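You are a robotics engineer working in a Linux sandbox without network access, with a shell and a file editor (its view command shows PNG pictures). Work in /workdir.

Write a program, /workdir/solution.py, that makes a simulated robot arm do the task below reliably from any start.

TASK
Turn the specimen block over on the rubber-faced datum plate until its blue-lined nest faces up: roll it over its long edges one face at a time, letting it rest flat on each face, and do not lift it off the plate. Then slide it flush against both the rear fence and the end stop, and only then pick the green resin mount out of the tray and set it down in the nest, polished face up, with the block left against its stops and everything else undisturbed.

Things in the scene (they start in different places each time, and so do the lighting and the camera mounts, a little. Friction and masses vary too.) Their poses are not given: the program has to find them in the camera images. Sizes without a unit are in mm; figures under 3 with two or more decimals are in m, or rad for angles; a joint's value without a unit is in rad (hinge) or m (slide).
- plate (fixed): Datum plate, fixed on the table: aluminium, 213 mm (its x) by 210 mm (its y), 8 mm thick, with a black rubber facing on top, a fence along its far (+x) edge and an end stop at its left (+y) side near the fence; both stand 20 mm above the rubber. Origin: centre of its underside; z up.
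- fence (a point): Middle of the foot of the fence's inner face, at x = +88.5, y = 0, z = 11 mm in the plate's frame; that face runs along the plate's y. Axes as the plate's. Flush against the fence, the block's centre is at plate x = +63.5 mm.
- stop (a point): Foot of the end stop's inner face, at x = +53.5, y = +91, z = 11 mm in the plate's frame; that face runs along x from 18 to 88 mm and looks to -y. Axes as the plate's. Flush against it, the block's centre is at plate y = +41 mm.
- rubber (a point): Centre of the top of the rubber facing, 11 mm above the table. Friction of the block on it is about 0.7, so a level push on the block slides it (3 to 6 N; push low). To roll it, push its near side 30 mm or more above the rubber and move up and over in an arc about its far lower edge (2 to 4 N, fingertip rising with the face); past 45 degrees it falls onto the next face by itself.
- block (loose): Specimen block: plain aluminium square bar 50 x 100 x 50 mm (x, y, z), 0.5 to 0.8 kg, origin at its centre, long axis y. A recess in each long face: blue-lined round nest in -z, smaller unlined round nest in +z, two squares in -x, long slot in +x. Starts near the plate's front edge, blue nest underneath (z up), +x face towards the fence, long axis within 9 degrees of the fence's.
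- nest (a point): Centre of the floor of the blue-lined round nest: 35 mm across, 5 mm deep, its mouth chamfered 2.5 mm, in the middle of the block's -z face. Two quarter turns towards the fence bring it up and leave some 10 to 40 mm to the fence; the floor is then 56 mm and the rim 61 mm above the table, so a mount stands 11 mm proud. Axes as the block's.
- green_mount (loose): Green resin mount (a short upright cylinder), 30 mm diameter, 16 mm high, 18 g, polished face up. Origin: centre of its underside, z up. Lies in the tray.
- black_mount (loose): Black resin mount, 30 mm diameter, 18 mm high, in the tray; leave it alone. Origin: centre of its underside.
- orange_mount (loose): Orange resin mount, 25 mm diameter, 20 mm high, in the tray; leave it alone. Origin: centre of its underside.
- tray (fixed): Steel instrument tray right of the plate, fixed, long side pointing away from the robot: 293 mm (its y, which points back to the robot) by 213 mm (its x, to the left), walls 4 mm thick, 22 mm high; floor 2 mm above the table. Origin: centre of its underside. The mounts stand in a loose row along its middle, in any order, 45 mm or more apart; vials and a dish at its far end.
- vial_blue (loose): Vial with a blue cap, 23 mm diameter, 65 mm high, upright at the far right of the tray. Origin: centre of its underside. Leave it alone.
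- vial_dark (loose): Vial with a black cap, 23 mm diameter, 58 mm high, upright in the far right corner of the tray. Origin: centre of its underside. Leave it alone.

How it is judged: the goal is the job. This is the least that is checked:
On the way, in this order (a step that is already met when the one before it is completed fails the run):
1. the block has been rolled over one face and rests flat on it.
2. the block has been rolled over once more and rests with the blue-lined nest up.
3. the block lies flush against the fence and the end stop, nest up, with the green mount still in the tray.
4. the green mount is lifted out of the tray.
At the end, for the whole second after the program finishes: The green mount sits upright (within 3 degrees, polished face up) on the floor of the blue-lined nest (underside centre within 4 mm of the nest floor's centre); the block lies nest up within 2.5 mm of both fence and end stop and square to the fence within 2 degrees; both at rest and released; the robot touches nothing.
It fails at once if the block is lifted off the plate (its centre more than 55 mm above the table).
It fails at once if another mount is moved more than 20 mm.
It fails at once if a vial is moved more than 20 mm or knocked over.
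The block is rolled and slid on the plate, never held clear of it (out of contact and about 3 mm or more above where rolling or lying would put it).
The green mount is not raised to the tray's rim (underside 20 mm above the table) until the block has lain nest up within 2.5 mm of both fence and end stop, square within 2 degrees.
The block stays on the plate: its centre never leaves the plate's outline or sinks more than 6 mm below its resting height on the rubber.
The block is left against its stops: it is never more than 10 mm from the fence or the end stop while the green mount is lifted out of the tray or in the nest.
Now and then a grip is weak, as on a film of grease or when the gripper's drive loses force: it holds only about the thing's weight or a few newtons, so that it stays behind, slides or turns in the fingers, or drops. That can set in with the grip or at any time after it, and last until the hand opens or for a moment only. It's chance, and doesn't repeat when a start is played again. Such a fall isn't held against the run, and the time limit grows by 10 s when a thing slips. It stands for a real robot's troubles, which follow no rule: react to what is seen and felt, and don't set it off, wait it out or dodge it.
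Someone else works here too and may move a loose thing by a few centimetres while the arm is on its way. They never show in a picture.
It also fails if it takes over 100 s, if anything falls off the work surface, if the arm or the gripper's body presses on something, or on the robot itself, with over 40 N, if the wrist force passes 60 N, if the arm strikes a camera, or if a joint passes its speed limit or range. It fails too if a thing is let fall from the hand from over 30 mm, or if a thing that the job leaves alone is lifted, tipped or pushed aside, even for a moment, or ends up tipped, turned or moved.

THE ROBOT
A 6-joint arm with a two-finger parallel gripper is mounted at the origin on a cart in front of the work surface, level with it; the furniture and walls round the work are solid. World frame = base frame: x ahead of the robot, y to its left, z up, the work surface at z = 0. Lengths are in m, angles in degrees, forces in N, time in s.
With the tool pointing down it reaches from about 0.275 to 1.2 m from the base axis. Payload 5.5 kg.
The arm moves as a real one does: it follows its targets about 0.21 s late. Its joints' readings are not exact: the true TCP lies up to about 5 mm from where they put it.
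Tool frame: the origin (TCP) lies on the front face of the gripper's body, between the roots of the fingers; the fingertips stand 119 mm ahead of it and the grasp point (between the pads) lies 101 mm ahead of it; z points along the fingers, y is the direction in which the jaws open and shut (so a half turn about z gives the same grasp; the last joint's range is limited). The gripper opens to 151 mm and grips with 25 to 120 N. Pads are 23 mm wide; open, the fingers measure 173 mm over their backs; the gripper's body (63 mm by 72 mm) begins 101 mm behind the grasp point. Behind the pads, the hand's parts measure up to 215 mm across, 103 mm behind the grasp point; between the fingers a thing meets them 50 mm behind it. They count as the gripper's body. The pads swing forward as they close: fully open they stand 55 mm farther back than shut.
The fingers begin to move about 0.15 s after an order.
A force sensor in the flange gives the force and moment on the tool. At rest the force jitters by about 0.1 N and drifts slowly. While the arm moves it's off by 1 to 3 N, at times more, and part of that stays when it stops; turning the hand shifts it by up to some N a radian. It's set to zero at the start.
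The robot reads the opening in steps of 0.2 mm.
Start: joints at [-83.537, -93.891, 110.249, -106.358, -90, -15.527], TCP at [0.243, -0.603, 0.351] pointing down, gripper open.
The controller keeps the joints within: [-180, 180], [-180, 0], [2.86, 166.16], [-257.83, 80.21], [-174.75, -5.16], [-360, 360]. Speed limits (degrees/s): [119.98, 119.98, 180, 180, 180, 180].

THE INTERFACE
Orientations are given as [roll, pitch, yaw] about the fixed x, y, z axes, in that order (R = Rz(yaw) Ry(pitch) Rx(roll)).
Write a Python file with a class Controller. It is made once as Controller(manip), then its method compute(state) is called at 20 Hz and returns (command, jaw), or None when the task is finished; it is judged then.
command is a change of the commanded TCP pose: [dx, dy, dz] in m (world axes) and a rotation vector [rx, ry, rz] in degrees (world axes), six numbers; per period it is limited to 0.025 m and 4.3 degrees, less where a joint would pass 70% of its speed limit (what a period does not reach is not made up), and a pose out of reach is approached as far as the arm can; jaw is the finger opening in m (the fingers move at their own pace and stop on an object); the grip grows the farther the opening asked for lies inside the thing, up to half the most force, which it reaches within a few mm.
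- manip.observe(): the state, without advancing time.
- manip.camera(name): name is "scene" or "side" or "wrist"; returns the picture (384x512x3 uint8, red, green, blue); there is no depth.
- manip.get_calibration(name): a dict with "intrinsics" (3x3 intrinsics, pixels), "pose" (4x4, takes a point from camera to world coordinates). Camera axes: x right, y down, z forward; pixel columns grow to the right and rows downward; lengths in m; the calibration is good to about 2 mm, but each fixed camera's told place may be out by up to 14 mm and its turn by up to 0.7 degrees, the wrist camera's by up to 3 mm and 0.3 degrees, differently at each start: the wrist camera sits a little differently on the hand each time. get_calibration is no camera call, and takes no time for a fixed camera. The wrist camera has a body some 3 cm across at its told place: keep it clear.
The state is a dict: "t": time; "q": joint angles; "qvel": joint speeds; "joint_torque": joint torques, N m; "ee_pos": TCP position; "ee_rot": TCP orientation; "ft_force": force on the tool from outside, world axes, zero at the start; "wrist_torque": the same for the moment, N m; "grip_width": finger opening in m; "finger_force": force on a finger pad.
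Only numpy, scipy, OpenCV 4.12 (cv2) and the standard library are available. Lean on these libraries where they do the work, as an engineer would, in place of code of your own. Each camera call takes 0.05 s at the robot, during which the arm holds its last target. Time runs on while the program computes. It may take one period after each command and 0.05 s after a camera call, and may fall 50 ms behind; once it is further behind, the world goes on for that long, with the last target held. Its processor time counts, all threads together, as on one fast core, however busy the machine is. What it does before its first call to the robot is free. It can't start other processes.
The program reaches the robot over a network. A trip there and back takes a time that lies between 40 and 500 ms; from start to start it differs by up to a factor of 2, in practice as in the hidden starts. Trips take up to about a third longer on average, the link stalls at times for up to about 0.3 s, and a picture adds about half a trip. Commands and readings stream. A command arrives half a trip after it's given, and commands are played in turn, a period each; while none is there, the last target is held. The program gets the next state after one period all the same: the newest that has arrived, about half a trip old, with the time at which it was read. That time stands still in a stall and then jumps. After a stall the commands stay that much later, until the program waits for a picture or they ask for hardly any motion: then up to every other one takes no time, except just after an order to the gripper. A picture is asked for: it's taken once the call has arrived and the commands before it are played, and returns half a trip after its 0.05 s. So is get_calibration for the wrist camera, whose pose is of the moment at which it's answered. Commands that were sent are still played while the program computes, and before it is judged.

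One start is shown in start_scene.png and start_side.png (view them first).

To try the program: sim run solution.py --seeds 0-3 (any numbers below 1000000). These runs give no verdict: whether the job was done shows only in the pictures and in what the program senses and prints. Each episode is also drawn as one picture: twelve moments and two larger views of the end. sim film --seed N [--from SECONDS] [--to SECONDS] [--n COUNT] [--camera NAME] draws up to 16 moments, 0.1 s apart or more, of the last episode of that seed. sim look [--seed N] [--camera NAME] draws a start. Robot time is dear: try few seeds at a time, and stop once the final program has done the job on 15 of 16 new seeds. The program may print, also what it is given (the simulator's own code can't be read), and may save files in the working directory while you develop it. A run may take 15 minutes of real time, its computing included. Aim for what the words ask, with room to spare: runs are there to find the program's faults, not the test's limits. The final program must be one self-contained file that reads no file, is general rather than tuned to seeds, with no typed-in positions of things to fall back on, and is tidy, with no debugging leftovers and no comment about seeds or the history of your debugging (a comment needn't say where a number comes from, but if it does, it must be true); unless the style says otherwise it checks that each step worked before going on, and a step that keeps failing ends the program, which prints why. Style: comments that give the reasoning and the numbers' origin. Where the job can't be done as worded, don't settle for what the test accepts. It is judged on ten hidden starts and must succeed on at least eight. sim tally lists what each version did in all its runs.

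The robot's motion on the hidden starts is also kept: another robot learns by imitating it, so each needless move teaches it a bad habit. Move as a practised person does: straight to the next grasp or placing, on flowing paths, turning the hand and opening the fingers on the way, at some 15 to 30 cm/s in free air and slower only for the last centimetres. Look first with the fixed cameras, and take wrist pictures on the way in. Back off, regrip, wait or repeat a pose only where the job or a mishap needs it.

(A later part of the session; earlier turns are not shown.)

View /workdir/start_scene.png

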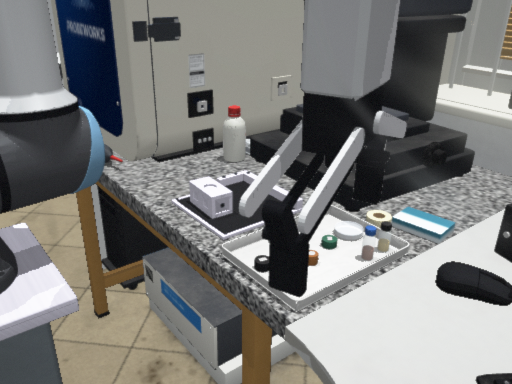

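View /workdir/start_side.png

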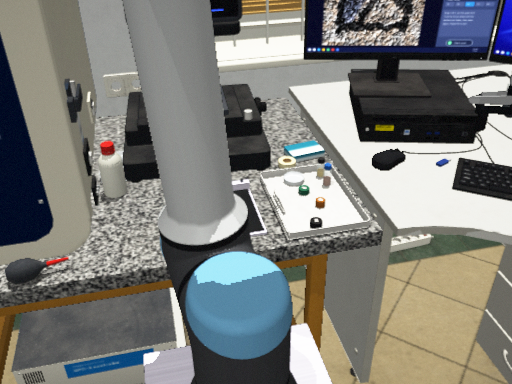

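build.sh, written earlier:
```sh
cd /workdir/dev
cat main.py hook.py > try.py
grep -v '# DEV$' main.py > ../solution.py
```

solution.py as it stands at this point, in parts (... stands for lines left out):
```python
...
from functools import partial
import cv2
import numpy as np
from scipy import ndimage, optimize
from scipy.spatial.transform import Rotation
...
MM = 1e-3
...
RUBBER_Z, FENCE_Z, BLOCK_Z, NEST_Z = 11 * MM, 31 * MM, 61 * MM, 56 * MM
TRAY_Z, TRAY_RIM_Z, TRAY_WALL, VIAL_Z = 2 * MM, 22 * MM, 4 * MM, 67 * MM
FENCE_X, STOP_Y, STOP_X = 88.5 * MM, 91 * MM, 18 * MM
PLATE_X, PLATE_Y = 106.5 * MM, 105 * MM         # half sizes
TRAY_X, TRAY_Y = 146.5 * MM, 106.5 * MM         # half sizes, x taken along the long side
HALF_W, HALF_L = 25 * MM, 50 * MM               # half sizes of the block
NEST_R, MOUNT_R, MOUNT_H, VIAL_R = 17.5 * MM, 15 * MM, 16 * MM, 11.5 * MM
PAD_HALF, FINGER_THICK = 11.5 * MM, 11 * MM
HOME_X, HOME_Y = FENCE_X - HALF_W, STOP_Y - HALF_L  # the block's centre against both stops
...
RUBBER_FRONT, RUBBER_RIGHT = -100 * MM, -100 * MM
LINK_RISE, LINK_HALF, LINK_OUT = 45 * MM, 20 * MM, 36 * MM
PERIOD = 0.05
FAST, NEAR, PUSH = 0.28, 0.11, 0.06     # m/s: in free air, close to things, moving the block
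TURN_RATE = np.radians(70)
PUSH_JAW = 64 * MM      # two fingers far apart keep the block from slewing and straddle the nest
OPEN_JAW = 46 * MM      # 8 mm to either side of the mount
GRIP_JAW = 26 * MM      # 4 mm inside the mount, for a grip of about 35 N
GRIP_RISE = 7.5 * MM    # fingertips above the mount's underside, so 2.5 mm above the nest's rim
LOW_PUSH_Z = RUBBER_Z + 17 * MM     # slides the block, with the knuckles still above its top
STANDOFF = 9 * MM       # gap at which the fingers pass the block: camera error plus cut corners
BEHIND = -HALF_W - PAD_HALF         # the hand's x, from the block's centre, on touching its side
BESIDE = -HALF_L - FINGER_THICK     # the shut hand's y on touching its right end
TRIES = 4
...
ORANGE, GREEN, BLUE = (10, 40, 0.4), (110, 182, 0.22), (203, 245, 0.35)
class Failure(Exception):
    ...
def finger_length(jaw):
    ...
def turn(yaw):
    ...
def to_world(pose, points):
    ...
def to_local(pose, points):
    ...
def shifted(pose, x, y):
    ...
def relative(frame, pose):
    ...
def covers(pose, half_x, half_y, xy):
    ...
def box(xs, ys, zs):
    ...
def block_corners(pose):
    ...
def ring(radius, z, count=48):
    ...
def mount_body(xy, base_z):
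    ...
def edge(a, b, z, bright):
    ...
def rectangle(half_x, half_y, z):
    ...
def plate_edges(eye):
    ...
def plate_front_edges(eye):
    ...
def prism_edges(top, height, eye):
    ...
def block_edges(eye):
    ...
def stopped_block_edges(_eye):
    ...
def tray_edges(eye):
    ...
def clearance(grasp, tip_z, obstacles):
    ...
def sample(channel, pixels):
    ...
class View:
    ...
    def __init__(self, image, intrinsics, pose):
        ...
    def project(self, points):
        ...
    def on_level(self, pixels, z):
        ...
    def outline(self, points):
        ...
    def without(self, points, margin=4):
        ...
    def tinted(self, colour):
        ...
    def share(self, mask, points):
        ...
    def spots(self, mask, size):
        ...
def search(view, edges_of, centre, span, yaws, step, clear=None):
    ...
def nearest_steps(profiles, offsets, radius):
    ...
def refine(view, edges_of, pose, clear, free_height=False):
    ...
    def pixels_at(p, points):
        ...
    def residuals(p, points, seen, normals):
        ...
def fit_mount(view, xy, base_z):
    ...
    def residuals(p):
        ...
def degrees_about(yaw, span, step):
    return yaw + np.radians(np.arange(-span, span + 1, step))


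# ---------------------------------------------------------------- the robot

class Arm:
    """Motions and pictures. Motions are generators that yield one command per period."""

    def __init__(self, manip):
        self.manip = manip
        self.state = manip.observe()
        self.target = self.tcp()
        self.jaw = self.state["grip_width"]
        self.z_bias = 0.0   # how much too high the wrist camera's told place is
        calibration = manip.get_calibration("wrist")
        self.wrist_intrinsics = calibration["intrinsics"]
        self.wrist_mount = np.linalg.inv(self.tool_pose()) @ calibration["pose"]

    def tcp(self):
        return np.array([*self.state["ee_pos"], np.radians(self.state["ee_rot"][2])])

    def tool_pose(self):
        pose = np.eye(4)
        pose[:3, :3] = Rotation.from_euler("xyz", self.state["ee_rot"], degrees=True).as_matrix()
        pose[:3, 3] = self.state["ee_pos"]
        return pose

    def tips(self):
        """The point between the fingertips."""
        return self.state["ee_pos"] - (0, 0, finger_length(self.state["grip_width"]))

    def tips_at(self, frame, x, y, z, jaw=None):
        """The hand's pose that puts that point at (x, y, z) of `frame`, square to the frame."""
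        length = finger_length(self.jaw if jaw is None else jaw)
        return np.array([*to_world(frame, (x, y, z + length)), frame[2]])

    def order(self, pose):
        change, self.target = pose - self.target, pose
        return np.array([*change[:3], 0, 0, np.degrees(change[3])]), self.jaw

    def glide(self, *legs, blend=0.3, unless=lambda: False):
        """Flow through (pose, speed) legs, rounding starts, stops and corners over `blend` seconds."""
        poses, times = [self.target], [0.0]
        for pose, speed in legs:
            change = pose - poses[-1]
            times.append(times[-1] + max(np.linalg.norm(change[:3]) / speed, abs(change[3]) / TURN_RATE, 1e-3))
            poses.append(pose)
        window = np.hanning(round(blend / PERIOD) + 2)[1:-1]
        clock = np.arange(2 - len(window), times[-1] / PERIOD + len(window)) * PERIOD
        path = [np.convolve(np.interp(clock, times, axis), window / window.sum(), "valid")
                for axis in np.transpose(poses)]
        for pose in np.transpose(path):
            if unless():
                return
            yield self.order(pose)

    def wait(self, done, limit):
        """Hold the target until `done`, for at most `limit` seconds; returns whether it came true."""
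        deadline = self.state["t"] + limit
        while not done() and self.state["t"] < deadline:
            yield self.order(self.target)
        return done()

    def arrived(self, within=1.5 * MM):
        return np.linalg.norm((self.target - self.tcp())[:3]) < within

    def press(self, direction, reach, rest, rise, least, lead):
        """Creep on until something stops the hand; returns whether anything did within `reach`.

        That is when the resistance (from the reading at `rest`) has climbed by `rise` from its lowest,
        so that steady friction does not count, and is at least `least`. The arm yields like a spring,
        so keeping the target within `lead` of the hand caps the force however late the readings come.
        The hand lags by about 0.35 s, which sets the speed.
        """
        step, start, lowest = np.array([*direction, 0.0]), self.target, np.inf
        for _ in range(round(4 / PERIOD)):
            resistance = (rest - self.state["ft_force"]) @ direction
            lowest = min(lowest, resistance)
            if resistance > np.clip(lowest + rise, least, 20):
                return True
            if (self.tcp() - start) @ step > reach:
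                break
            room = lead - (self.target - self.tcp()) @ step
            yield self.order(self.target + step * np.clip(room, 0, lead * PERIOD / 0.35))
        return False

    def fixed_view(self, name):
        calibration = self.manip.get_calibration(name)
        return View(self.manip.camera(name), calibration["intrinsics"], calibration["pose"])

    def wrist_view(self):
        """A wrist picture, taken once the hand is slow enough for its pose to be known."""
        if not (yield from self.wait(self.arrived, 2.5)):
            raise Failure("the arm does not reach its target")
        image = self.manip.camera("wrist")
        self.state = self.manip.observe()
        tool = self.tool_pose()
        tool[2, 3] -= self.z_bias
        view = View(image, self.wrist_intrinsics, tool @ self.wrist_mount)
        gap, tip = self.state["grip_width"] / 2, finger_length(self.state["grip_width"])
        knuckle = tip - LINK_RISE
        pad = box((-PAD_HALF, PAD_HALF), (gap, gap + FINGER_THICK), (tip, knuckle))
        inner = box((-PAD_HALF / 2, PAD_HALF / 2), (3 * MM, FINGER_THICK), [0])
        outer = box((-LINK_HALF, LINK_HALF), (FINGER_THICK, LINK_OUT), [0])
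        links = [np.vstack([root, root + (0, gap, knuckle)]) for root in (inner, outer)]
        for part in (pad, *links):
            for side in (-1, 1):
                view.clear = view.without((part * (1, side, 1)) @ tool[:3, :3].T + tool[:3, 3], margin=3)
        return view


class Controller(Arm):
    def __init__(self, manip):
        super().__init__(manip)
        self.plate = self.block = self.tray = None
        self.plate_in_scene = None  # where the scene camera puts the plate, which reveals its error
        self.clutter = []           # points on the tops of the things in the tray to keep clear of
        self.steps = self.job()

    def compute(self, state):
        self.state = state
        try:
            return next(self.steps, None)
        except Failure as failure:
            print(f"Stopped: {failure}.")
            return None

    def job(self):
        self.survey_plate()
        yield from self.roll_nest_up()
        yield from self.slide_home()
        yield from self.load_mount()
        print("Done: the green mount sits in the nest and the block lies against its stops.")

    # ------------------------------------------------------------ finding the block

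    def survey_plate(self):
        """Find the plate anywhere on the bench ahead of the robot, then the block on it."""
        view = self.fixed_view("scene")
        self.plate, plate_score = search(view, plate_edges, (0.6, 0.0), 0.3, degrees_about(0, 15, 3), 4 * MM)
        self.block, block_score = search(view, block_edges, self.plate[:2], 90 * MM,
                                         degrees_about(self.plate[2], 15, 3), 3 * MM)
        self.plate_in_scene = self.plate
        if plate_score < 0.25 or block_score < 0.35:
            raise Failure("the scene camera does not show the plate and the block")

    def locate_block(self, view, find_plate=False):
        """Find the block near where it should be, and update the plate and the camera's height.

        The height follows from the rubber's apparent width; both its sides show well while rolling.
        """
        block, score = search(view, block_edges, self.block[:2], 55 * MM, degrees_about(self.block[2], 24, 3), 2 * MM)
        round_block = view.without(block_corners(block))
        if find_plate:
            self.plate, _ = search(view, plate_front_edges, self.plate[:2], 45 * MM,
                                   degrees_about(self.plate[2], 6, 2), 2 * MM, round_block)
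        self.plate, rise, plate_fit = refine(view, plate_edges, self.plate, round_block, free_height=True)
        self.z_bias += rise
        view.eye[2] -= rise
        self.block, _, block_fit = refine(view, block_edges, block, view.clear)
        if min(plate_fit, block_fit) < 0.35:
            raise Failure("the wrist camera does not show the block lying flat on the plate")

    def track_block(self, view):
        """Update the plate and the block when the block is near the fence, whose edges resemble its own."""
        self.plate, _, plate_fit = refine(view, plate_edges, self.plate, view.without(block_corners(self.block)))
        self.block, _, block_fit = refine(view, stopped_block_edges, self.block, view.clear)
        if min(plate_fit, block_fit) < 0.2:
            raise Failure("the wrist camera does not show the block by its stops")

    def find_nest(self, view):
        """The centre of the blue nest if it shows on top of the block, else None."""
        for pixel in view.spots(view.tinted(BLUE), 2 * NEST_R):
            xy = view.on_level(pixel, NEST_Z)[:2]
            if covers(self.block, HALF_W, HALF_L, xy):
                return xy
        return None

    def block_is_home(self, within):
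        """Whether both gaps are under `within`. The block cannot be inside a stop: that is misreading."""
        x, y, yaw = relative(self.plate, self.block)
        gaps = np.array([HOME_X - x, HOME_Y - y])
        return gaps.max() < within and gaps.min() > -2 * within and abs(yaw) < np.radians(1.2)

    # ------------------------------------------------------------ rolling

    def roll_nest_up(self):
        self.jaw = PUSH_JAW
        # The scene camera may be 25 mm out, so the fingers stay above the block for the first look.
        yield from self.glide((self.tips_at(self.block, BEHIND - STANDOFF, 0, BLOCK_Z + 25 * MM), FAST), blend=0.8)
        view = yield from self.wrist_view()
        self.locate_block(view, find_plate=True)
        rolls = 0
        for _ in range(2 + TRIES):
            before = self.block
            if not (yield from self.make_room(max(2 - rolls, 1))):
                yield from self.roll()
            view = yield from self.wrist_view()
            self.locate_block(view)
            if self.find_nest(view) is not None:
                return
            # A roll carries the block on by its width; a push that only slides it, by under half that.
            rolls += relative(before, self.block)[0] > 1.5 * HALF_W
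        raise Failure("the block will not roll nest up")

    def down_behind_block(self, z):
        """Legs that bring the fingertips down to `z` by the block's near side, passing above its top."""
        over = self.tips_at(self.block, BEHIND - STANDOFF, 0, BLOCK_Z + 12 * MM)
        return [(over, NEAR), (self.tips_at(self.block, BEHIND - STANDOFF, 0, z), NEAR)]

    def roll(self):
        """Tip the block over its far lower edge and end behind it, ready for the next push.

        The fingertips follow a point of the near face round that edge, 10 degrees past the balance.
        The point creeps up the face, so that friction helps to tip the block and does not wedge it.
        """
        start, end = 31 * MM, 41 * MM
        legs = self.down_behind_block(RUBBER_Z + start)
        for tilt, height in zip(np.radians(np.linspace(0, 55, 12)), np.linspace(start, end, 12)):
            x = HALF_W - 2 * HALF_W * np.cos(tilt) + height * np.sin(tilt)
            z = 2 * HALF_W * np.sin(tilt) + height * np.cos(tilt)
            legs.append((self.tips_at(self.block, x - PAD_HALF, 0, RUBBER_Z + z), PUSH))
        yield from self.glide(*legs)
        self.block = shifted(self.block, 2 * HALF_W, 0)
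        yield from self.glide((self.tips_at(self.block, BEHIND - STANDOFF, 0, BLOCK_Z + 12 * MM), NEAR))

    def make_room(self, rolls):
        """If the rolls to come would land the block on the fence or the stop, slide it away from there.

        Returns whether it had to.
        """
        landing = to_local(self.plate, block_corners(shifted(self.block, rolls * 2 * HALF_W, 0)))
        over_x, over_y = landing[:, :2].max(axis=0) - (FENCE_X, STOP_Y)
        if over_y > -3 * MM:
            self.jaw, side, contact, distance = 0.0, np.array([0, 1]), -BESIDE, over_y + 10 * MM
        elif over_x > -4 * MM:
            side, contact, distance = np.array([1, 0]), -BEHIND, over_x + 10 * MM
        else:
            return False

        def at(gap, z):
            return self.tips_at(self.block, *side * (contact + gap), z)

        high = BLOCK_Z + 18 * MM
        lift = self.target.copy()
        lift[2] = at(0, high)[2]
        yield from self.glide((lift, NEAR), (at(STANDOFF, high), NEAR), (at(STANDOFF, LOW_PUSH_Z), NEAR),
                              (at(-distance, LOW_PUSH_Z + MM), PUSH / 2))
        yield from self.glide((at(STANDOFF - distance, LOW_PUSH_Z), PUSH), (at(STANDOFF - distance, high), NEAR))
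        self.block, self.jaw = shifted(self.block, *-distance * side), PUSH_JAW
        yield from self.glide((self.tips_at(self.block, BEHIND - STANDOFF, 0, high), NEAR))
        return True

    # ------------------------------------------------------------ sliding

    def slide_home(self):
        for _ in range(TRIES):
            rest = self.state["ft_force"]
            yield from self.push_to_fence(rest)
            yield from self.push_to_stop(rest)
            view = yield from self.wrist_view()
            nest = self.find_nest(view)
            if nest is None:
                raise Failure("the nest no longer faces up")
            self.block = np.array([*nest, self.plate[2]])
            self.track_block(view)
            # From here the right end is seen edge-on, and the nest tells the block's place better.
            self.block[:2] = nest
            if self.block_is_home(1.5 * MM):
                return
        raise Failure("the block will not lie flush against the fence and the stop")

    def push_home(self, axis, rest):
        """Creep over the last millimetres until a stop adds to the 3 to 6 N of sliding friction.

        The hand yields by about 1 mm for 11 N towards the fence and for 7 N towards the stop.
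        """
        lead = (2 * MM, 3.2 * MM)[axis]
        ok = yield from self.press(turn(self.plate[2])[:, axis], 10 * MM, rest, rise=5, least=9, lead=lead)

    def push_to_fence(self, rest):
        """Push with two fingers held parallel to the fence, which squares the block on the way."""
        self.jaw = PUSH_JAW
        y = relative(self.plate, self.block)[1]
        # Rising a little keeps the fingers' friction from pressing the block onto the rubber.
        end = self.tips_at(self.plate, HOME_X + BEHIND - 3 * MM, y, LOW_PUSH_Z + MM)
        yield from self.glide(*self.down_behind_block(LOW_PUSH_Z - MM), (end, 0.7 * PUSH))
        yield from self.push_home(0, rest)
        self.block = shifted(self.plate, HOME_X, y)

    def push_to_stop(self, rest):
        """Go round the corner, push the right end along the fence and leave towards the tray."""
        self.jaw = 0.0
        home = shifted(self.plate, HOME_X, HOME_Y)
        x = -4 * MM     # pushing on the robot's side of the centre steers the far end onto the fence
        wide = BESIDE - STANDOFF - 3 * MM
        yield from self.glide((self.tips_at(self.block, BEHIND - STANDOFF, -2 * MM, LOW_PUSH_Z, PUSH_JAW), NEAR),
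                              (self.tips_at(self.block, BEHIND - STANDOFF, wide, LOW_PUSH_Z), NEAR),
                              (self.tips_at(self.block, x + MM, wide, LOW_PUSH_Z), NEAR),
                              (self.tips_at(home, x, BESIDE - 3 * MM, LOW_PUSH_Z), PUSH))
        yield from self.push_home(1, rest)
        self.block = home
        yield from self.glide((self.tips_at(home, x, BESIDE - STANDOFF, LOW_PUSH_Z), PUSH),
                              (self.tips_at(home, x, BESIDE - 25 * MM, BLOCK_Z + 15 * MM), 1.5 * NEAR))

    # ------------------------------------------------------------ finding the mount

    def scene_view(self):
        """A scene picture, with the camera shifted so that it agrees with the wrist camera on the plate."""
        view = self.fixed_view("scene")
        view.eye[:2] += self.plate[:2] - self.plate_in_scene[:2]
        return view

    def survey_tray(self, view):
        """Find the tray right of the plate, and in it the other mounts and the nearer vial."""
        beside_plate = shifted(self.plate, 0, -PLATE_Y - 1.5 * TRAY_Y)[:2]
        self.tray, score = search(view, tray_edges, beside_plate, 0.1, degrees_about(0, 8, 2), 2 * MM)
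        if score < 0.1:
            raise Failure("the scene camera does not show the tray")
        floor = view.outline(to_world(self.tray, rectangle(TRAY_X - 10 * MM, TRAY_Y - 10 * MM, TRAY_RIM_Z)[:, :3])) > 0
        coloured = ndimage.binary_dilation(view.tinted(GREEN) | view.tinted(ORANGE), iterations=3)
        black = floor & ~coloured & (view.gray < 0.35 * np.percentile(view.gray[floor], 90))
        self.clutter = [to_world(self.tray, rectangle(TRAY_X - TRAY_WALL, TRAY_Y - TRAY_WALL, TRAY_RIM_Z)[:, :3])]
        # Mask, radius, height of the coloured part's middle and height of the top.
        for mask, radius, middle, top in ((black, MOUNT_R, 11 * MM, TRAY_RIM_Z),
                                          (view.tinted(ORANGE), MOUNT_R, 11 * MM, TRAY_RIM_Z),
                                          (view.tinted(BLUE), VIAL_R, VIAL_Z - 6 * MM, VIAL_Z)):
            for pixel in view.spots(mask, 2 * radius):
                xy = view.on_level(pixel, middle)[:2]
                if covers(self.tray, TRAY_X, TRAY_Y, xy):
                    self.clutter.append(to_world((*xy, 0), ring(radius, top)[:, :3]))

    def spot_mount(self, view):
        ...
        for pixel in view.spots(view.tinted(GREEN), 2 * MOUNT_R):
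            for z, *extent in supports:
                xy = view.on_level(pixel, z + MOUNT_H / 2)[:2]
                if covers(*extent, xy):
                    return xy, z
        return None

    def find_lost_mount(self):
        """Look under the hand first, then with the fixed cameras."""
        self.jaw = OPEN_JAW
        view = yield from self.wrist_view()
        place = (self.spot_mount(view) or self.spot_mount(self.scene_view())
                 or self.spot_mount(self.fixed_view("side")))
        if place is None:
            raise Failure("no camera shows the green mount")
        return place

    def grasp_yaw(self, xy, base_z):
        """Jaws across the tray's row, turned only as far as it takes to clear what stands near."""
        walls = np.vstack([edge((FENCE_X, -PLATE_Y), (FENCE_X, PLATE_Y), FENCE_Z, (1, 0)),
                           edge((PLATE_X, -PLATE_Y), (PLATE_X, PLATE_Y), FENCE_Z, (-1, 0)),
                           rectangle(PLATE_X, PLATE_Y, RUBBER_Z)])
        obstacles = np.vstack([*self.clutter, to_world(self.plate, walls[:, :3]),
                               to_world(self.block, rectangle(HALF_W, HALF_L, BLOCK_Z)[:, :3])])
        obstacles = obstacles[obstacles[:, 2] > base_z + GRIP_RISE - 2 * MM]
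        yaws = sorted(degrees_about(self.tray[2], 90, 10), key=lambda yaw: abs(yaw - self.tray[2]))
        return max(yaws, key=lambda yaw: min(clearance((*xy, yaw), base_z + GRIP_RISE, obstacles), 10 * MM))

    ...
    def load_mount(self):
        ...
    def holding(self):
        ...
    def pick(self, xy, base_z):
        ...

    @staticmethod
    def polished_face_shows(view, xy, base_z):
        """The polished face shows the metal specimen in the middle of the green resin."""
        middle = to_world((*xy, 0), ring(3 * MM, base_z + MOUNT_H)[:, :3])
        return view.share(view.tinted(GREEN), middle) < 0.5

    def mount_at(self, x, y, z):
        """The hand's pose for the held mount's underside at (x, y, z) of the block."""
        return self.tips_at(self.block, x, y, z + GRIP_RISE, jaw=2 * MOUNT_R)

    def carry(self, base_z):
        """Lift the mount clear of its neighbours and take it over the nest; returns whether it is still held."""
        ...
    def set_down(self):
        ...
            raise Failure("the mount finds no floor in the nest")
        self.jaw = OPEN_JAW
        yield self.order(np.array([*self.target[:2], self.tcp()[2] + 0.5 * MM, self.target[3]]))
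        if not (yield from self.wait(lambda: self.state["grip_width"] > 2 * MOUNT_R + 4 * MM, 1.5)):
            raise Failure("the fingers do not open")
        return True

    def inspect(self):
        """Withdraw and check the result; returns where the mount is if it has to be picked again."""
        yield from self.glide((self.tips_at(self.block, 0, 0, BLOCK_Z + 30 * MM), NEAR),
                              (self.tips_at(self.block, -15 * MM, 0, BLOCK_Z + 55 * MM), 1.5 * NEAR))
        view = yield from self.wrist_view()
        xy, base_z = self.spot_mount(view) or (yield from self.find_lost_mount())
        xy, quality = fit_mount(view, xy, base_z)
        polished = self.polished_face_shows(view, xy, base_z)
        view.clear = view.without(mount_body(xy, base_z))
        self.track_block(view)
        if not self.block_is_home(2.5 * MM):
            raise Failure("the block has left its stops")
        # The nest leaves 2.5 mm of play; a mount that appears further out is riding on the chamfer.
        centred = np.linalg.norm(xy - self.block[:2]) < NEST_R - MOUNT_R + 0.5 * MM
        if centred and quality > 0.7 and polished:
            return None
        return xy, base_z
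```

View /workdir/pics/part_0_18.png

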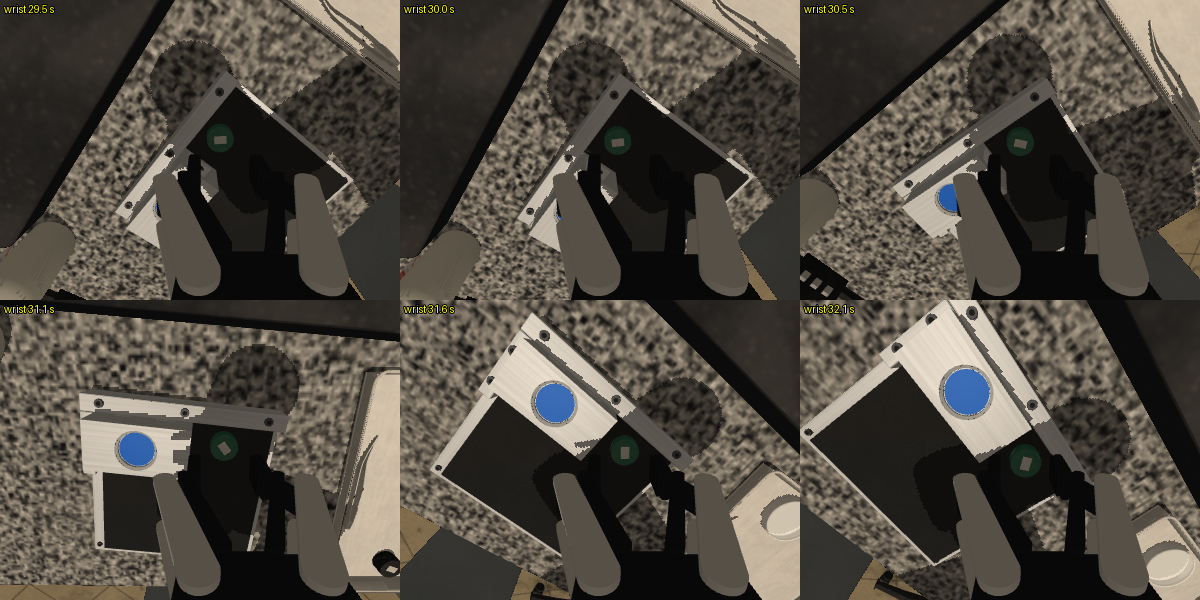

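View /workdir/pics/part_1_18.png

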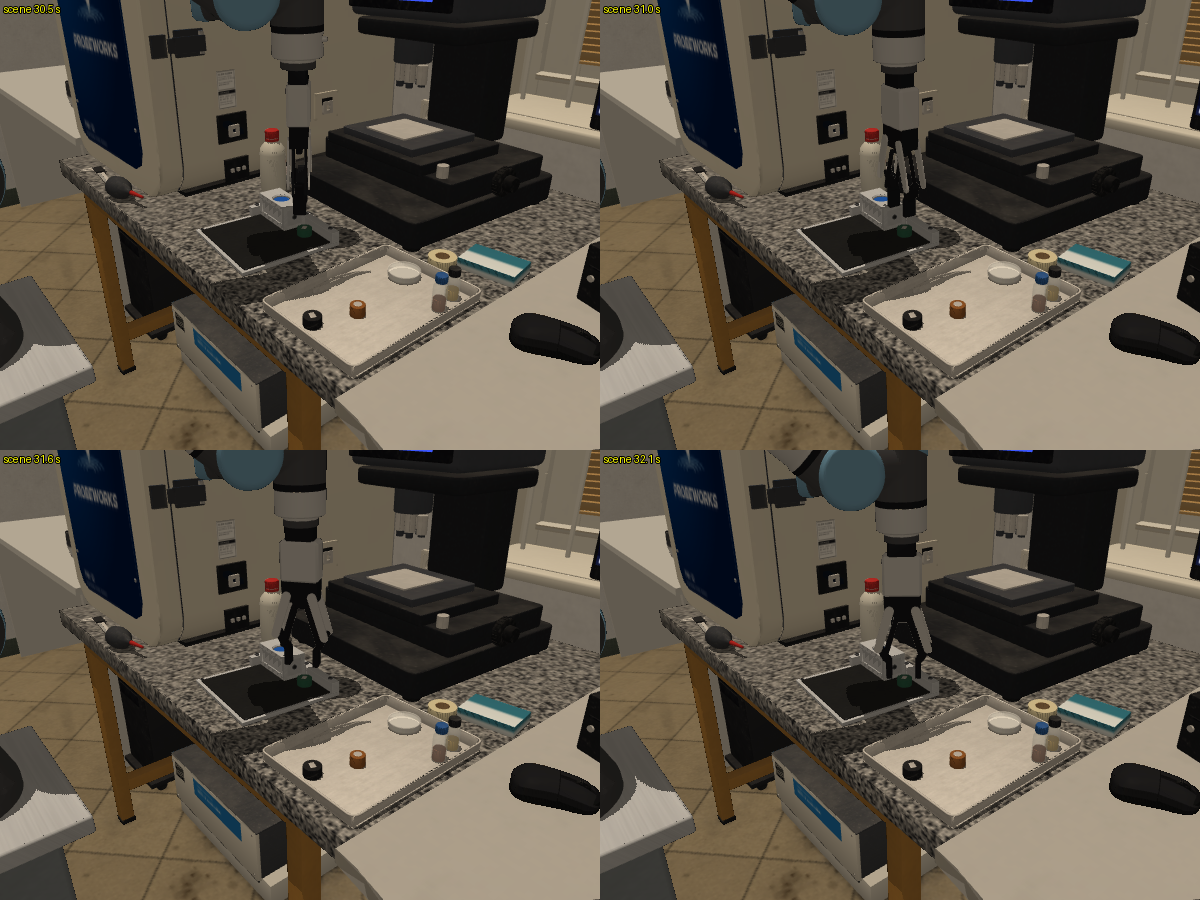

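```bash
cd /workdir/dev; python3 - <<'E'
exec(open('ed.py').read())
rep('''        return np.linalg.norm((self.target - self.tcp())[:3]) < within
''','''        """Whether the hand is at its target; a turn counts as it moves the camera, 0.1 m off the axis."""
        return np.linalg.norm((self.target - self.tcp()) * (1, 1, 1, 0.1)) < within
''')
rep('''    def wait(self, done, limit):''','''    def hop(self, pose, blend=0.6):
        """Go to a pose in free air, first rising straight up if it is higher."""
        rise = pose[2] - self.target[2]
        legs = [(self.target + (0, 0, rise, 0), 1.3 * NEAR)] if rise > 5 * MM else []
        yield from self.glide(*legs, (pose, FAST), blend=blend)

    def wait(self, done, limit):''')
between("    def survey_plate(self):","    def track_block",'''    def survey_plate(self):
        """Find the plate anywhere on the bench ahead of the robot, then the block on it."""
        view = self.fixed_view("scene")
        self.plate, score = search(view, plate_edges, (0.6, 0.0), 0.3, degrees_about(0, 15, 3), 4 * MM)
        print('survey', self.plate, score)  # DEV
        if score < 0.2:
            raise Failure("the scene camera does not show the plate")
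        self.plate_in_scene = self.plate
        self.survey_block(view)

    def survey_block(self, view):
        self.block, score = search(view, block_edges, self.plate[:2], 90 * MM,
                                   degrees_about(self.plate[2], 24, 3), 3 * MM)
        print('survey block', (relative(self.plate, self.block) * (1e3, 1e3, 57.3)).round(1), score)  # DEV
        if score < 0.35:
            raise Failure("the scene camera does not show the block lying on the plate")

    def scene_view(self):
        """A scene picture, with the camera shifted so that it agrees with the wrist camera on the plate."""
        view = self.fixed_view("scene")
        view.eye[:2] += self.plate[:2] - self.plate_in_scene[:2]
        return view

    def hover_behind_block(self):
        """The scene camera may be 30 mm out, so the fingers stay above the block until it is seen closely."""
        yield from self.hop(self.tips_at(self.block, BEHIND - STANDOFF, 0, BLOCK_Z + 25 * MM), blend=0.8)

    def look_at_block(self, first=False):
        """Locate the block in a wrist picture, which is returned; ask the scene camera if it is not there."""
        for _ in range(2):
            view = yield from self.wrist_view()
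            if self.locate_block(view, first):
                return view
            self.survey_block(self.scene_view())
            yield from self.hover_behind_block()
        raise Failure("the wrist camera does not show the block lying flat on the plate")

    def locate_block(self, view, first):
        """Update the block, the plate and the camera's height; returns whether the picture allowed it.

        The height follows from the rubber's apparent width; both its sides show well while rolling.
        """
        block, score = search(view, block_edges, self.block[:2], 75 * MM, degrees_about(self.block[2], 24, 3), 2 * MM)
        round_block, plate = view.without(block_corners(block)), self.plate
        if first:
            plate, _ = search(view, plate_front_edges, plate[:2], 60 * MM, degrees_about(plate[2], 6, 2), 2 * MM,
                              round_block)
        plate, rise, plate_fit = refine(view, plate_edges, plate, round_block, free_height=True)
        view.eye[2] -= rise
        block, _, block_fit = refine(view, block_edges, block, view.clear)
        print('look %.1f' % self.state['t'], plate, 'zb %.1f' % ((self.z_bias + rise) * 1e3), 'blk', (relative(plate, block) * (1e3, 1e3, 57.3)).round(1), 'q %.2f %.2f %.2f' % (plate_fit, score, block_fit))  # DEV
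        if min(score, plate_fit, block_fit) < 0.35:
            return False
        self.block, self.plate, self.z_bias = block, plate, self.z_bias + rise
        return True

''')
between("        # The scene camera may be 25 mm out","        rolls = 0",'''        yield from self.hover_behind_block()
        yield from self.look_at_block(first=True)
''')
rep('''            view = yield from self.wrist_view()
            self.locate_block(view)
''','''            view = yield from self.look_at_block()
''')
rep('''        lift = self.target.copy()
        lift[2] = at(0, high)[2]
        yield from self.glide((lift, NEAR), (at(STANDOFF, high), NEAR), (at(STANDOFF, LOW_PUSH_Z), NEAR),
                              (at(-distance, LOW_PUSH_Z + MM), PUSH / 2))
''','''        yield from self.hop(at(STANDOFF, high))
        yield from self.glide((at(STANDOFF, LOW_PUSH_Z), NEAR), (at(-distance, LOW_PUSH_Z + MM), PUSH / 2))
''')
rep('''        yield from self.glide((self.tips_at(self.block, BEHIND - STANDOFF, 0, high), NEAR))
''','''        yield from self.hover_behind_block()
''')
i=s.index("    # ------------------------------------------------------------ finding the mount")
between('''    def scene_view(self):
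        """A scene picture, with the camera shifted so that it agrees with the wrist camera on the plate."""
        view = self.fixed_view("scene")
        view.eye[:2] += self.plate[:2] - self.plate_in_scene[:2]
        return view

    def survey_tray''',"    def survey_tray","")
between("    def grasp_yaw(","    def mount_at(",'''    def fixtures(self):
        """Points on the upper edges of the plate, its fence and stop, and the block."""
        fence = rectangle((PLATE_X - FENCE_X) / 2, PLATE_Y, FENCE_Z)[:, :3] + ((PLATE_X + FENCE_X) / 2, 0, 0)
        stop = edge((STOP_X, STOP_Y), (FENCE_X, STOP_Y), FENCE_Z, (0, 1))[:, :3]
        return np.vstack([to_world(self.plate, np.vstack([fence, stop, rectangle(PLATE_X, PLATE_Y, RUBBER_Z)[:, :3]])),
                          to_world(self.block, rectangle(HALF_W, HALF_L, BLOCK_Z)[:, :3])])

    def grasp_yaw(self, xy, base_z):
        """The hand's present yaw, turned only as far as it takes to clear what stands near by 8 mm."""
        obstacles = np.vstack([*self.clutter, self.fixtures()])
        now = self.target[3]
        yaws = [yaw for yaw in degrees_about(now, 180, 10) if abs(yaw) < np.radians(100)]
        return max(yaws, key=lambda yaw: min(clearance((*xy, yaw), base_z + GRIP_RISE, obstacles), 8 * MM)
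                   - MM * abs(yaw - now))

    def hover_over_mount(self, xy, base_z):
        """Go above the mount and measure it; returns the picture, its place and the height it stands at."""
        self.jaw = OPEN_JAW
        for _ in range(TRIES):
            # From a little short of the mount the fingers do not hide it, even if it has been moved.
            height = max(VIAL_Z + 5 * MM, base_z + 55 * MM)
            yield from self.hop(self.tips_at((*xy, self.grasp_yaw(xy, base_z)), -8 * MM, 0, height))
            view = yield from self.wrist_view()
            expected, (xy, base_z) = xy, self.find_mount(view)
            xy, quality = fit_mount(view, xy, base_z)
            # The polished face shows the metal specimen in the middle of the green resin.
            middle = to_world((*xy, 0), ring(3 * MM, base_z + MOUNT_H)[:, :3])
            print('mount fit %.1f' % self.state['t'], xy, base_z, 'off', ((xy - expected) * 1e3).round(1), 'q %.2f' % quality, 'face %.2f' % view.share(view.tinted(GREEN), middle), 'yaw', np.degrees([self.target[3], self.grasp_yaw(xy, base_z)]).round())  # DEV
            if quality > 0.6 and view.share(view.tinted(GREEN), middle) < 0.5:
                if abs(self.grasp_yaw(xy, base_z) - self.target[3]) < np.radians(25):
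                    return view, xy, base_z
            elif np.linalg.norm(xy - expected) < 3 * MM:    # in full view and at rest, yet no fit
                break
        raise Failure("the green mount does not stand upright, polished face up")

    # ------------------------------------------------------------ moving the mount

    def load_mount(self):
        view = self.scene_view()
        self.survey_tray(view)
        place = self.find_mount(view)
        for _ in range(1 + TRIES):
            view, xy, base_z = yield from self.hover_over_mount(*place)
            if base_z == NEST_Z and self.mount_is_seated(view, xy):
                return
            if (yield from self.grip(xy, base_z)) and (yield from self.carry(base_z)) and (yield from self.set_down()):
                place = self.block[:2], NEST_Z
            else:
                print("The mount slipped out of the fingers; looking for it.")
                self.jaw = OPEN_JAW
                place = self.find_mount((yield from self.wrist_view()))
        raise Failure("the green mount could not be seated in the nest")

    def mount_is_seated(self, view, xy):
        """The nest leaves 2.5 mm of play; a mount that appears nearly that far out may ride on the chamfer."""
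        view.clear = view.without(mount_body(xy, NEST_Z))
        self.track_block(view)
        if not self.block_is_home(2.5 * MM):
            raise Failure("the block has left its stops")
        print('final', (relative(self.block, (*xy, 0))[:2] * 1e3).round(1))  # DEV
        return np.linalg.norm(xy - self.block[:2]) < 2 * MM

    def holding(self):
        """Empty fingers shut to their order and feel nothing; a weak grip feels little but stays wide."""
        return self.state["finger_force"] > 5 or self.state["grip_width"] > GRIP_JAW + 2 * MM

    def grip(self, xy, base_z):
        """Go down round the mount and close the fingers; returns whether it is between them."""
        grasp = (*xy, self.grasp_yaw(xy, base_z))
        if clearance(grasp, base_z + GRIP_RISE, self.fixtures()) < 0:
            raise Failure("the green mount lies where the fingers do not fit")
        # The pads swing forward as they close, so the heights are those of the closed grip.
        tips_at = partial(self.tips_at, grasp, 0, 0, jaw=2 * MOUNT_R)
        yield from self.glide((tips_at(self.tips()[2] - 12 * MM), NEAR), (tips_at(base_z + MOUNT_H + 5 * MM), 1.3 * NEAR),
                              (tips_at(base_z + GRIP_RISE), PUSH))
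        yield from self.wait(partial(self.arrived, 4 * MM), 1)
        self.jaw = GRIP_JAW
        yield from self.wait(lambda: self.state["finger_force"] > 10 or not self.holding(), 0.8)
        print('grip %.1f' % self.state['t'], self.state['grip_width'], self.state['finger_force'])  # DEV
        return self.holding()

''')
between("    def find_lost_mount(","    def fixtures",'''    def find_mount(self, view):
        """The mount's place in this picture, failing that in one from a fixed camera."""
        place = (self.spot_mount(view) or self.spot_mount(self.scene_view())
                 or self.spot_mount(self.fixed_view("side")))
        if place is None:
            raise Failure("no camera shows the green mount")
        return place

''')
s=s[:s.index("\n    def inspect(self):")]
save()
E
sed -n '/^class Controller/,$p' main.py | grep -n "scene_view" ; sh build.sh; cd ..; sim run dev/try.py --seeds 20-27 | grep -v -e ' nest [F[]' -e drawn -e survey
```

```text
43:    def scene_view(self):
59:            self.survey_block(self.scene_view())
259:        place = (self.spot_mount(view) or self.spot_mount(self.scene_view())
303:        view = self.scene_view()
seed 20: ran (1.65 s, 0.1 s of it while the program computed)
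  peaks (forces smoothed over 0.04 s; joint_speed as a share of its limit): {'wrist_N': 0.04, 'joint_speed': 0.0}
  printed:
    Stopped: the scene camera does not show the block lying on the plate.
    rec 10006
seed 21: ran (28.06 s, 0.54 s of it while the program computed)
  peaks (forces smoothed over 0.04 s; joint_speed as a share of its limit): {'wrist_N': 22.47, 'joint_speed': 0.31}
  printed:
    look 4.0 [ 0.5669 -0.0066 -0.0902] zb -0.1 blk [-60.1  14.6  -6.4] q 0.87 0.72 0.64
    look 7.1 [ 0.5664 -0.0067 -0.0921] zb -0.2 blk [-9.2  8.9 -6.3] q 0.99 0.84 0.82
    look 9.8 [ 0.5666 -0.0069 -0.0898] zb -0.5 blk [41.1  4.1 -6.5] q 0.92 0.84 0.73
      pushed 0 True 12.3 -1.1
      pushed 1 True 15.3 0.4
    track 16.6 [ 0.5662 -0.0064 -0.0904] blk [63.6 40.9 -0.1] q 0.93 0.93
    tray [ 0.5623 -0.3161  0.    ] 0.26 [[-39.0, -17.0], [126.0, -25.0], [-108.0, 28.0], [63.0, -69.0]]
    mount fit 18.7 [ 0.5896 -0.2869] 0.002 off [ 5.3 16.3] q 0.94 face 0.00 yaw [-5. -5.]
    grip 20.2 0.027588 28.209647946059704
    carried 22.2 0.026961000000000002 33.321966379880905 [0.6316 0.0147 0.0842]
    track 22.7 [ 0.5668 -0.0073 -0.0894] blk [63.6 40.5 -0.2] q 0.98 1.00
    in hand ahead -0.9 aside -1.5 slid 0.0 q 1.00
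    touch True 25.1 z 0.4 [-2.865   0.9879  6.7377]
    mount fit 26.7 [0.633  0.0273] 0.056 off [-0.8  0. ] q 0.97 face 0.00 yaw [-5. -5.]
    track 26.7 [ 0.5665 -0.0077 -0.0897] blk [63.5 40.5 -0.1] q 0.93 1.00
    final [-0.4  0.4]
    Done: the green mount sits in the nest and the block lies against its stops.
    rec 03292
seed 22: ran (28.16 s, 0.53 s of it while the program computed)
  peaks (forces smoothed over 0.04 s; joint_speed as a share of its limit): {'wrist_N': 20.75, 'joint_speed': 0.3}
  printed:
    look 3.7 [ 0.5527 -0.0397  0.0478] zb -2.6 blk [-63.7  15.3   6.3] q 0.99 0.84 0.60
    look 6.9 [ 0.5529 -0.0408  0.0491] zb -2.0 blk [-12.7  20.7   6.3] q 0.99 0.85 0.92
    look 9.7 [ 0.5529 -0.0412  0.0468] zb -1.9 blk [36.8 26.5  6.6] q 0.87 0.86 0.89
      pushed 0 True 12.6 0.5
      pushed 1 True 15.3 0.1
    track 16.6 [ 0.5521 -0.0409  0.0476] blk [63.6 40.4 -0. ] q 0.96 0.95
    tray [ 0.5387 -0.2654  0.    ] 0.24 [[-90.0, -12.0], [64.0, -100.0]]
    mount fit 18.6 [ 0.5841 -0.2914] 0.002 off [-1.7 -9.9] q 0.97 face 0.00 yaw [  3. -17.]
    grip 20.2 0.026961000000000002 33.77434842288494
    carried 22.2 0.026961000000000002 33.334103152155876 [ 0.6119 -0.0151  0.0842]
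    track 22.6 [ 0.5529 -0.0414  0.0475] blk [63.3 40.4 -0.1] q 0.99 0.86
    in hand ahead -1.8 aside -1.4 slid 0.0 q 1.00
    touch True 25.1 z 0.3 [-4.5484  1.0611  8.1806]
    mount fit 26.8 [0.6129 0.0017] 0.056 off [-1.3 -0.3] q 0.96 face 0.00 yaw [3. 3.]
    track 26.8 [ 0.5527 -0.0418  0.0469] blk [63.3 40.5 -0.2] q 0.99 0.98
    final [-1.1  0.2]
    Done: the green mount sits in the nest and the block lies against its stops.
    rec 21034
seed 23: ran (30.18 s, 0.57 s of it while the program computed)
  peaks (forces smoothed over 0.04 s; joint_speed as a share of its limit): {'wrist_N': 23.01, 'joint_speed': 0.31}
  printed:
    look 4.1 [ 0.5621 -0.0033 -0.0857] zb 1.3 blk [-59.6  10.3  -4.9] q 0.99 0.73 0.79
    look 7.1 [ 0.5619 -0.0035 -0.0864] zb 1.6 blk [-9.7  6.  -5.1] q 0.99 0.84 0.83
    look 9.9 [ 0.5622 -0.0036 -0.0865] zb 1.7 blk [39.7  1.4 -5.3] q 0.96 0.85 0.88
      pushed 0 True 13.1 0.6
      pushed 1 True 16.4 0.4
    track 17.7 [ 0.562  -0.0031 -0.087 ] blk [63.3 40.7 -0. ] q 0.84 0.95
    tray [ 0.551  -0.3009  0.    ] 0.33 [[28.0, -9.0], [-39.0, -12.0], [71.0, -73.0]]
    mount fit 20.3 [ 0.4545 -0.3001] 0.002 off [5.7 6.2] q 0.99 face 0.00 yaw [-5. -5.]
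    grip 21.8 0.027170000000000003 31.47327147424221
    carried 24.1 0.026961000000000002 33.02395619452 [0.62   0.0151 0.0843]
    track 24.6 [ 0.5623 -0.0042 -0.0855] blk [63.7 40.8 -0.1] q 0.91 1.00
    in hand ahead -0.6 aside -1.1 slid 0.0 q 1.00
    touch True 27.1 z 0.7 [-2.2851  1.198   4.868 ]
    mount fit 28.8 [0.6289 0.0306] 0.056 off [-0.3 -0.4] q 0.96 face 0.00 yaw [-5. -5.]
    track 28.8 [ 0.5616 -0.0044 -0.0844] blk [64.  40.6 -0.4] q 0.89 0.93
    final [ 0.1 -0.1]
    Done: the green mount sits in the nest and the block lies against its stops.
    rec 06012
seed 24: ran (28.55 s, 0.57 s of it while the program computed)
  peaks (forces smoothed over 0.04 s; joint_speed as a share of its limit): {'wrist_N': 25.88, 'joint_speed': 0.3}
  printed:
    look 3.8 [ 0.5549 -0.0194  0.0117] zb -3.1 blk [-61.5  -1.4  -7.1] q 0.98 0.82 0.55
    look 6.8 [ 0.555  -0.0203  0.0095] zb -2.5 blk [-9.2 -7.9 -6.8] q 0.98 0.85 0.87
    look 9.7 [ 0.5551 -0.0204  0.0103] zb -2.4 blk [ 43.4 -14.1  -6.8] q 0.93 0.85 0.79
      pushed 0 True 11.6 -3.2
      pushed 1 True 14.6 -3.0
    track 15.9 [ 0.5544 -0.02    0.0109] blk [63.2 40.3  0.1] q 0.86 0.93
    tray [ 0.5632 -0.2848  0.    ] 0.27 [[-34.0, -22.0], [130.0, -18.0], [-93.0, 26.0], [62.0, -66.0]]
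    mount fit 18.0 [ 0.5921 -0.2771] 0.002 off [-1.7 -8.5] q 0.96 face 0.00 yaw [ 1. -9.]
    grip 19.5 0.027170000000000003 33.46974156796932
    carried 21.5 0.029678000000000003 2.4102770537137985 [ 0.6146 -0.0085  0.0844]
    track 22.2 [ 0.555  -0.021   0.0125] blk [63.3 40.2 -0.1] q 0.97 1.00
    in hand ahead -0.9 aside 1.4 slid 0.0 q 1.00
    touch True 25.5 z -2.7 [-0.4506 -0.1051  2.9394]
    mount fit 27.1 [0.6173 0.0201] 0.056 off [-0.5  0. ] q 0.96 face 0.00 yaw [1. 1.]
    track 27.1 [ 0.5546 -0.0212  0.013 ] blk [63.3 40.1 -0.2] q 0.96 0.98
    final [-0.1  0.3]
    Done: the green mount sits in the nest and the block lies against its stops.
    rec 01694
seed 25: ran (27.97 s, 0.53 s of it while the program computed)
  peaks (forces smoothed over 0.04 s; joint_speed as a share of its limit): {'wrist_N': 24.53, 'joint_speed': 0.27}
  printed:
    look 3.4 [ 0.5454 -0.0531 -0.0227] zb -1.0 blk [-70.3 -17.    4.6] q 0.96 0.83 0.98
    look 6.5 [ 0.5454 -0.0544 -0.0234] zb -1.2 blk [-21.2 -13.3   4.6] q 0.99 0.83 0.86
    look 9.2 [ 0.5466 -0.0547 -0.0235] zb -0.9 blk [26.9 -8.6  4.8] q 0.70 0.83 0.92
      pushed 0 True 12.5 0.8
      pushed 1 True 15.4 -2.9
    track 16.6 [ 0.5464 -0.0544 -0.0229] blk [62.8 40.1  0.1] q 0.85 0.99
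    tray [ 0.5423 -0.2911  0.    ] 0.25 [[38.0, 7.0], [132.0, -20.0], [-106.0, 6.0], [64.0, -69.0]]
    mount fit 18.8 [ 0.5059 -0.3052] 0.002 off [ 4.6 -7.3] q 0.99 face 0.00 yaw [-1. -1.]
    grip 20.2 0.028006000000000003 21.689918702468276
    carried 22.2 0.026961000000000002 33.07970434427261 [ 0.6048 -0.0308  0.0842]
    track 22.6 [ 0.5471 -0.0553 -0.0226] blk [62.9 40.2 -0. ] q 0.98 0.98
    in hand ahead -0.9 aside 1.3 slid 0.0 q 1.00
    touch True 25.0 z 0.5 [-1.2433  1.1521  3.7884]
    mount fit 26.6 [ 0.6102 -0.0165] 0.056 off [-0.7  0.1] q 0.99 face 0.00 yaw [-1. -1.]
    track 26.6 [ 0.5466 -0.0556 -0.0217] blk [63.1 40.3 -0.1] q 0.95 0.98
    final [-0.4  0.3]
    Done: the green mount sits in the nest and the block lies against its stops.
    rec 08590
seed 26: ran (27.97 s, 0.53 s of it while the program computed)
  peaks (forces smoothed over 0.04 s; joint_speed as a share of its limit): {'wrist_N': 25.47, 'joint_speed': 0.3}
  printed:
    look 3.6 [ 0.5545 -0.0357  0.0572] zb -1.6 blk [-56.8  -3.1  -5.1] q 0.99 0.83 0.70
    look 6.5 [ 0.5548 -0.0362  0.0556] zb -0.9 blk [-7.5 -7.7 -5.3] q 0.86 0.84 0.83
    look 9.2 [ 0.5546 -0.0362  0.0549] zb -0.6 blk [ 42.  -12.3  -5.6] q 0.93 0.83 0.81
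      pushed 0 True 12.3 2.2
      pushed 1 True 15.4 -1.6
    track 16.7 [ 0.5542 -0.0359  0.0547] blk [63.8 38.2  0. ] q 0.85 0.61
    tray [ 0.5466 -0.3002  0.    ] 0.27 [[-97.0, 26.0], [-38.0, -7.0], [65.0, -74.0]]
    mount fit 18.8 [ 0.5748 -0.2976] 0.002 off [ 1.7 -1.4] q 0.98 face 0.00 yaw [3. 3.]
    grip 20.1 0.027588 28.099369313567877
    carried 22.1 0.026961000000000002 33.16273391246796 [ 0.6133 -0.0073  0.0842]
    track 22.6 [ 0.5543 -0.037   0.0589] blk [63.6 40.2 -0.4] q 0.98 1.00
    in hand ahead -0.7 aside -0.3 slid 0.0 q 1.00
    touch True 25.0 z 0.4 [-2.9729  1.0346  7.051 ]
    mount fit 26.6 [0.615  0.0069] 0.056 off [-0.5  0. ] q 1.00 face 0.00 yaw [3. 3.]
    track 26.6 [ 0.5538 -0.0372  0.0564] blk [63.6 40.2 -0.3] q 0.93 1.00
    final [-0.   0.4]
    Done: the green mount sits in the nest and the block lies against its stops.
    rec 10583
seed 27: ran (28.43 s, 0.5 s of it while the program computed)
  peaks (forces smoothed over 0.04 s; joint_speed as a share of its limit): {'wrist_N': 25.47, 'joint_speed': 0.3}
  printed:
    look 3.8 [ 0.5634 -0.0322 -0.0332] zb -2.6 blk [-54.6   7.8  -4.6] q 0.98 0.81 0.88
    look 6.6 [ 0.5634 -0.0328 -0.0345] zb -2.1 blk [-4.1  3.  -4.3] q 0.96 0.84 0.85
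    look 9.4 [ 0.5633 -0.0331 -0.0339] zb -2.2 blk [46.  -0.6 -4.4] q 0.92 0.85 0.78
      pushed 0 True 12.0 -0.3
      pushed 1 True 15.4 2.0
    track 16.7 [ 0.5632 -0.0329 -0.0342] blk [63.3 40.9 -0.2] q 0.99 0.95
    tray [ 0.5481 -0.2915  0.    ] 0.30 [[22.0, 14.0], [-30.0, -0.0], [68.0, -71.0]]
    mount fit 19.2 [ 0.4404 -0.2721] 0.002 off [ 1.2 -3.9] q 0.97 face 0.00 yaw [-2. -2.]
    grip 20.6 0.028006000000000003 21.48724484955892
    carried 22.7 0.026961000000000002 32.920418456196785 [ 0.6189 -0.0075  0.0843]
    track 23.1 [ 0.5638 -0.0338 -0.033 ] blk [63.5 40.7 -0.1] q 0.97 1.00
    in hand ahead -0.8 aside -3.4 slid 0.0 q 1.00
    touch True 25.5 z 0.8 [-2.2848  0.5212  5.7487]
    mount fit 27.1 [0.6282 0.0047] 0.056 off [-0.5 -0.1] q 0.95 face 0.00 yaw [-2. -2.]
    track 27.1 [ 0.5632 -0.0342 -0.033 ] blk [63.7 40.7 -0.1] q 0.98 1.00
    final [-0.   0.4]
    Done: the green mount sits in the nest and the block lies against its stops.
    rec 16878
8 run
```

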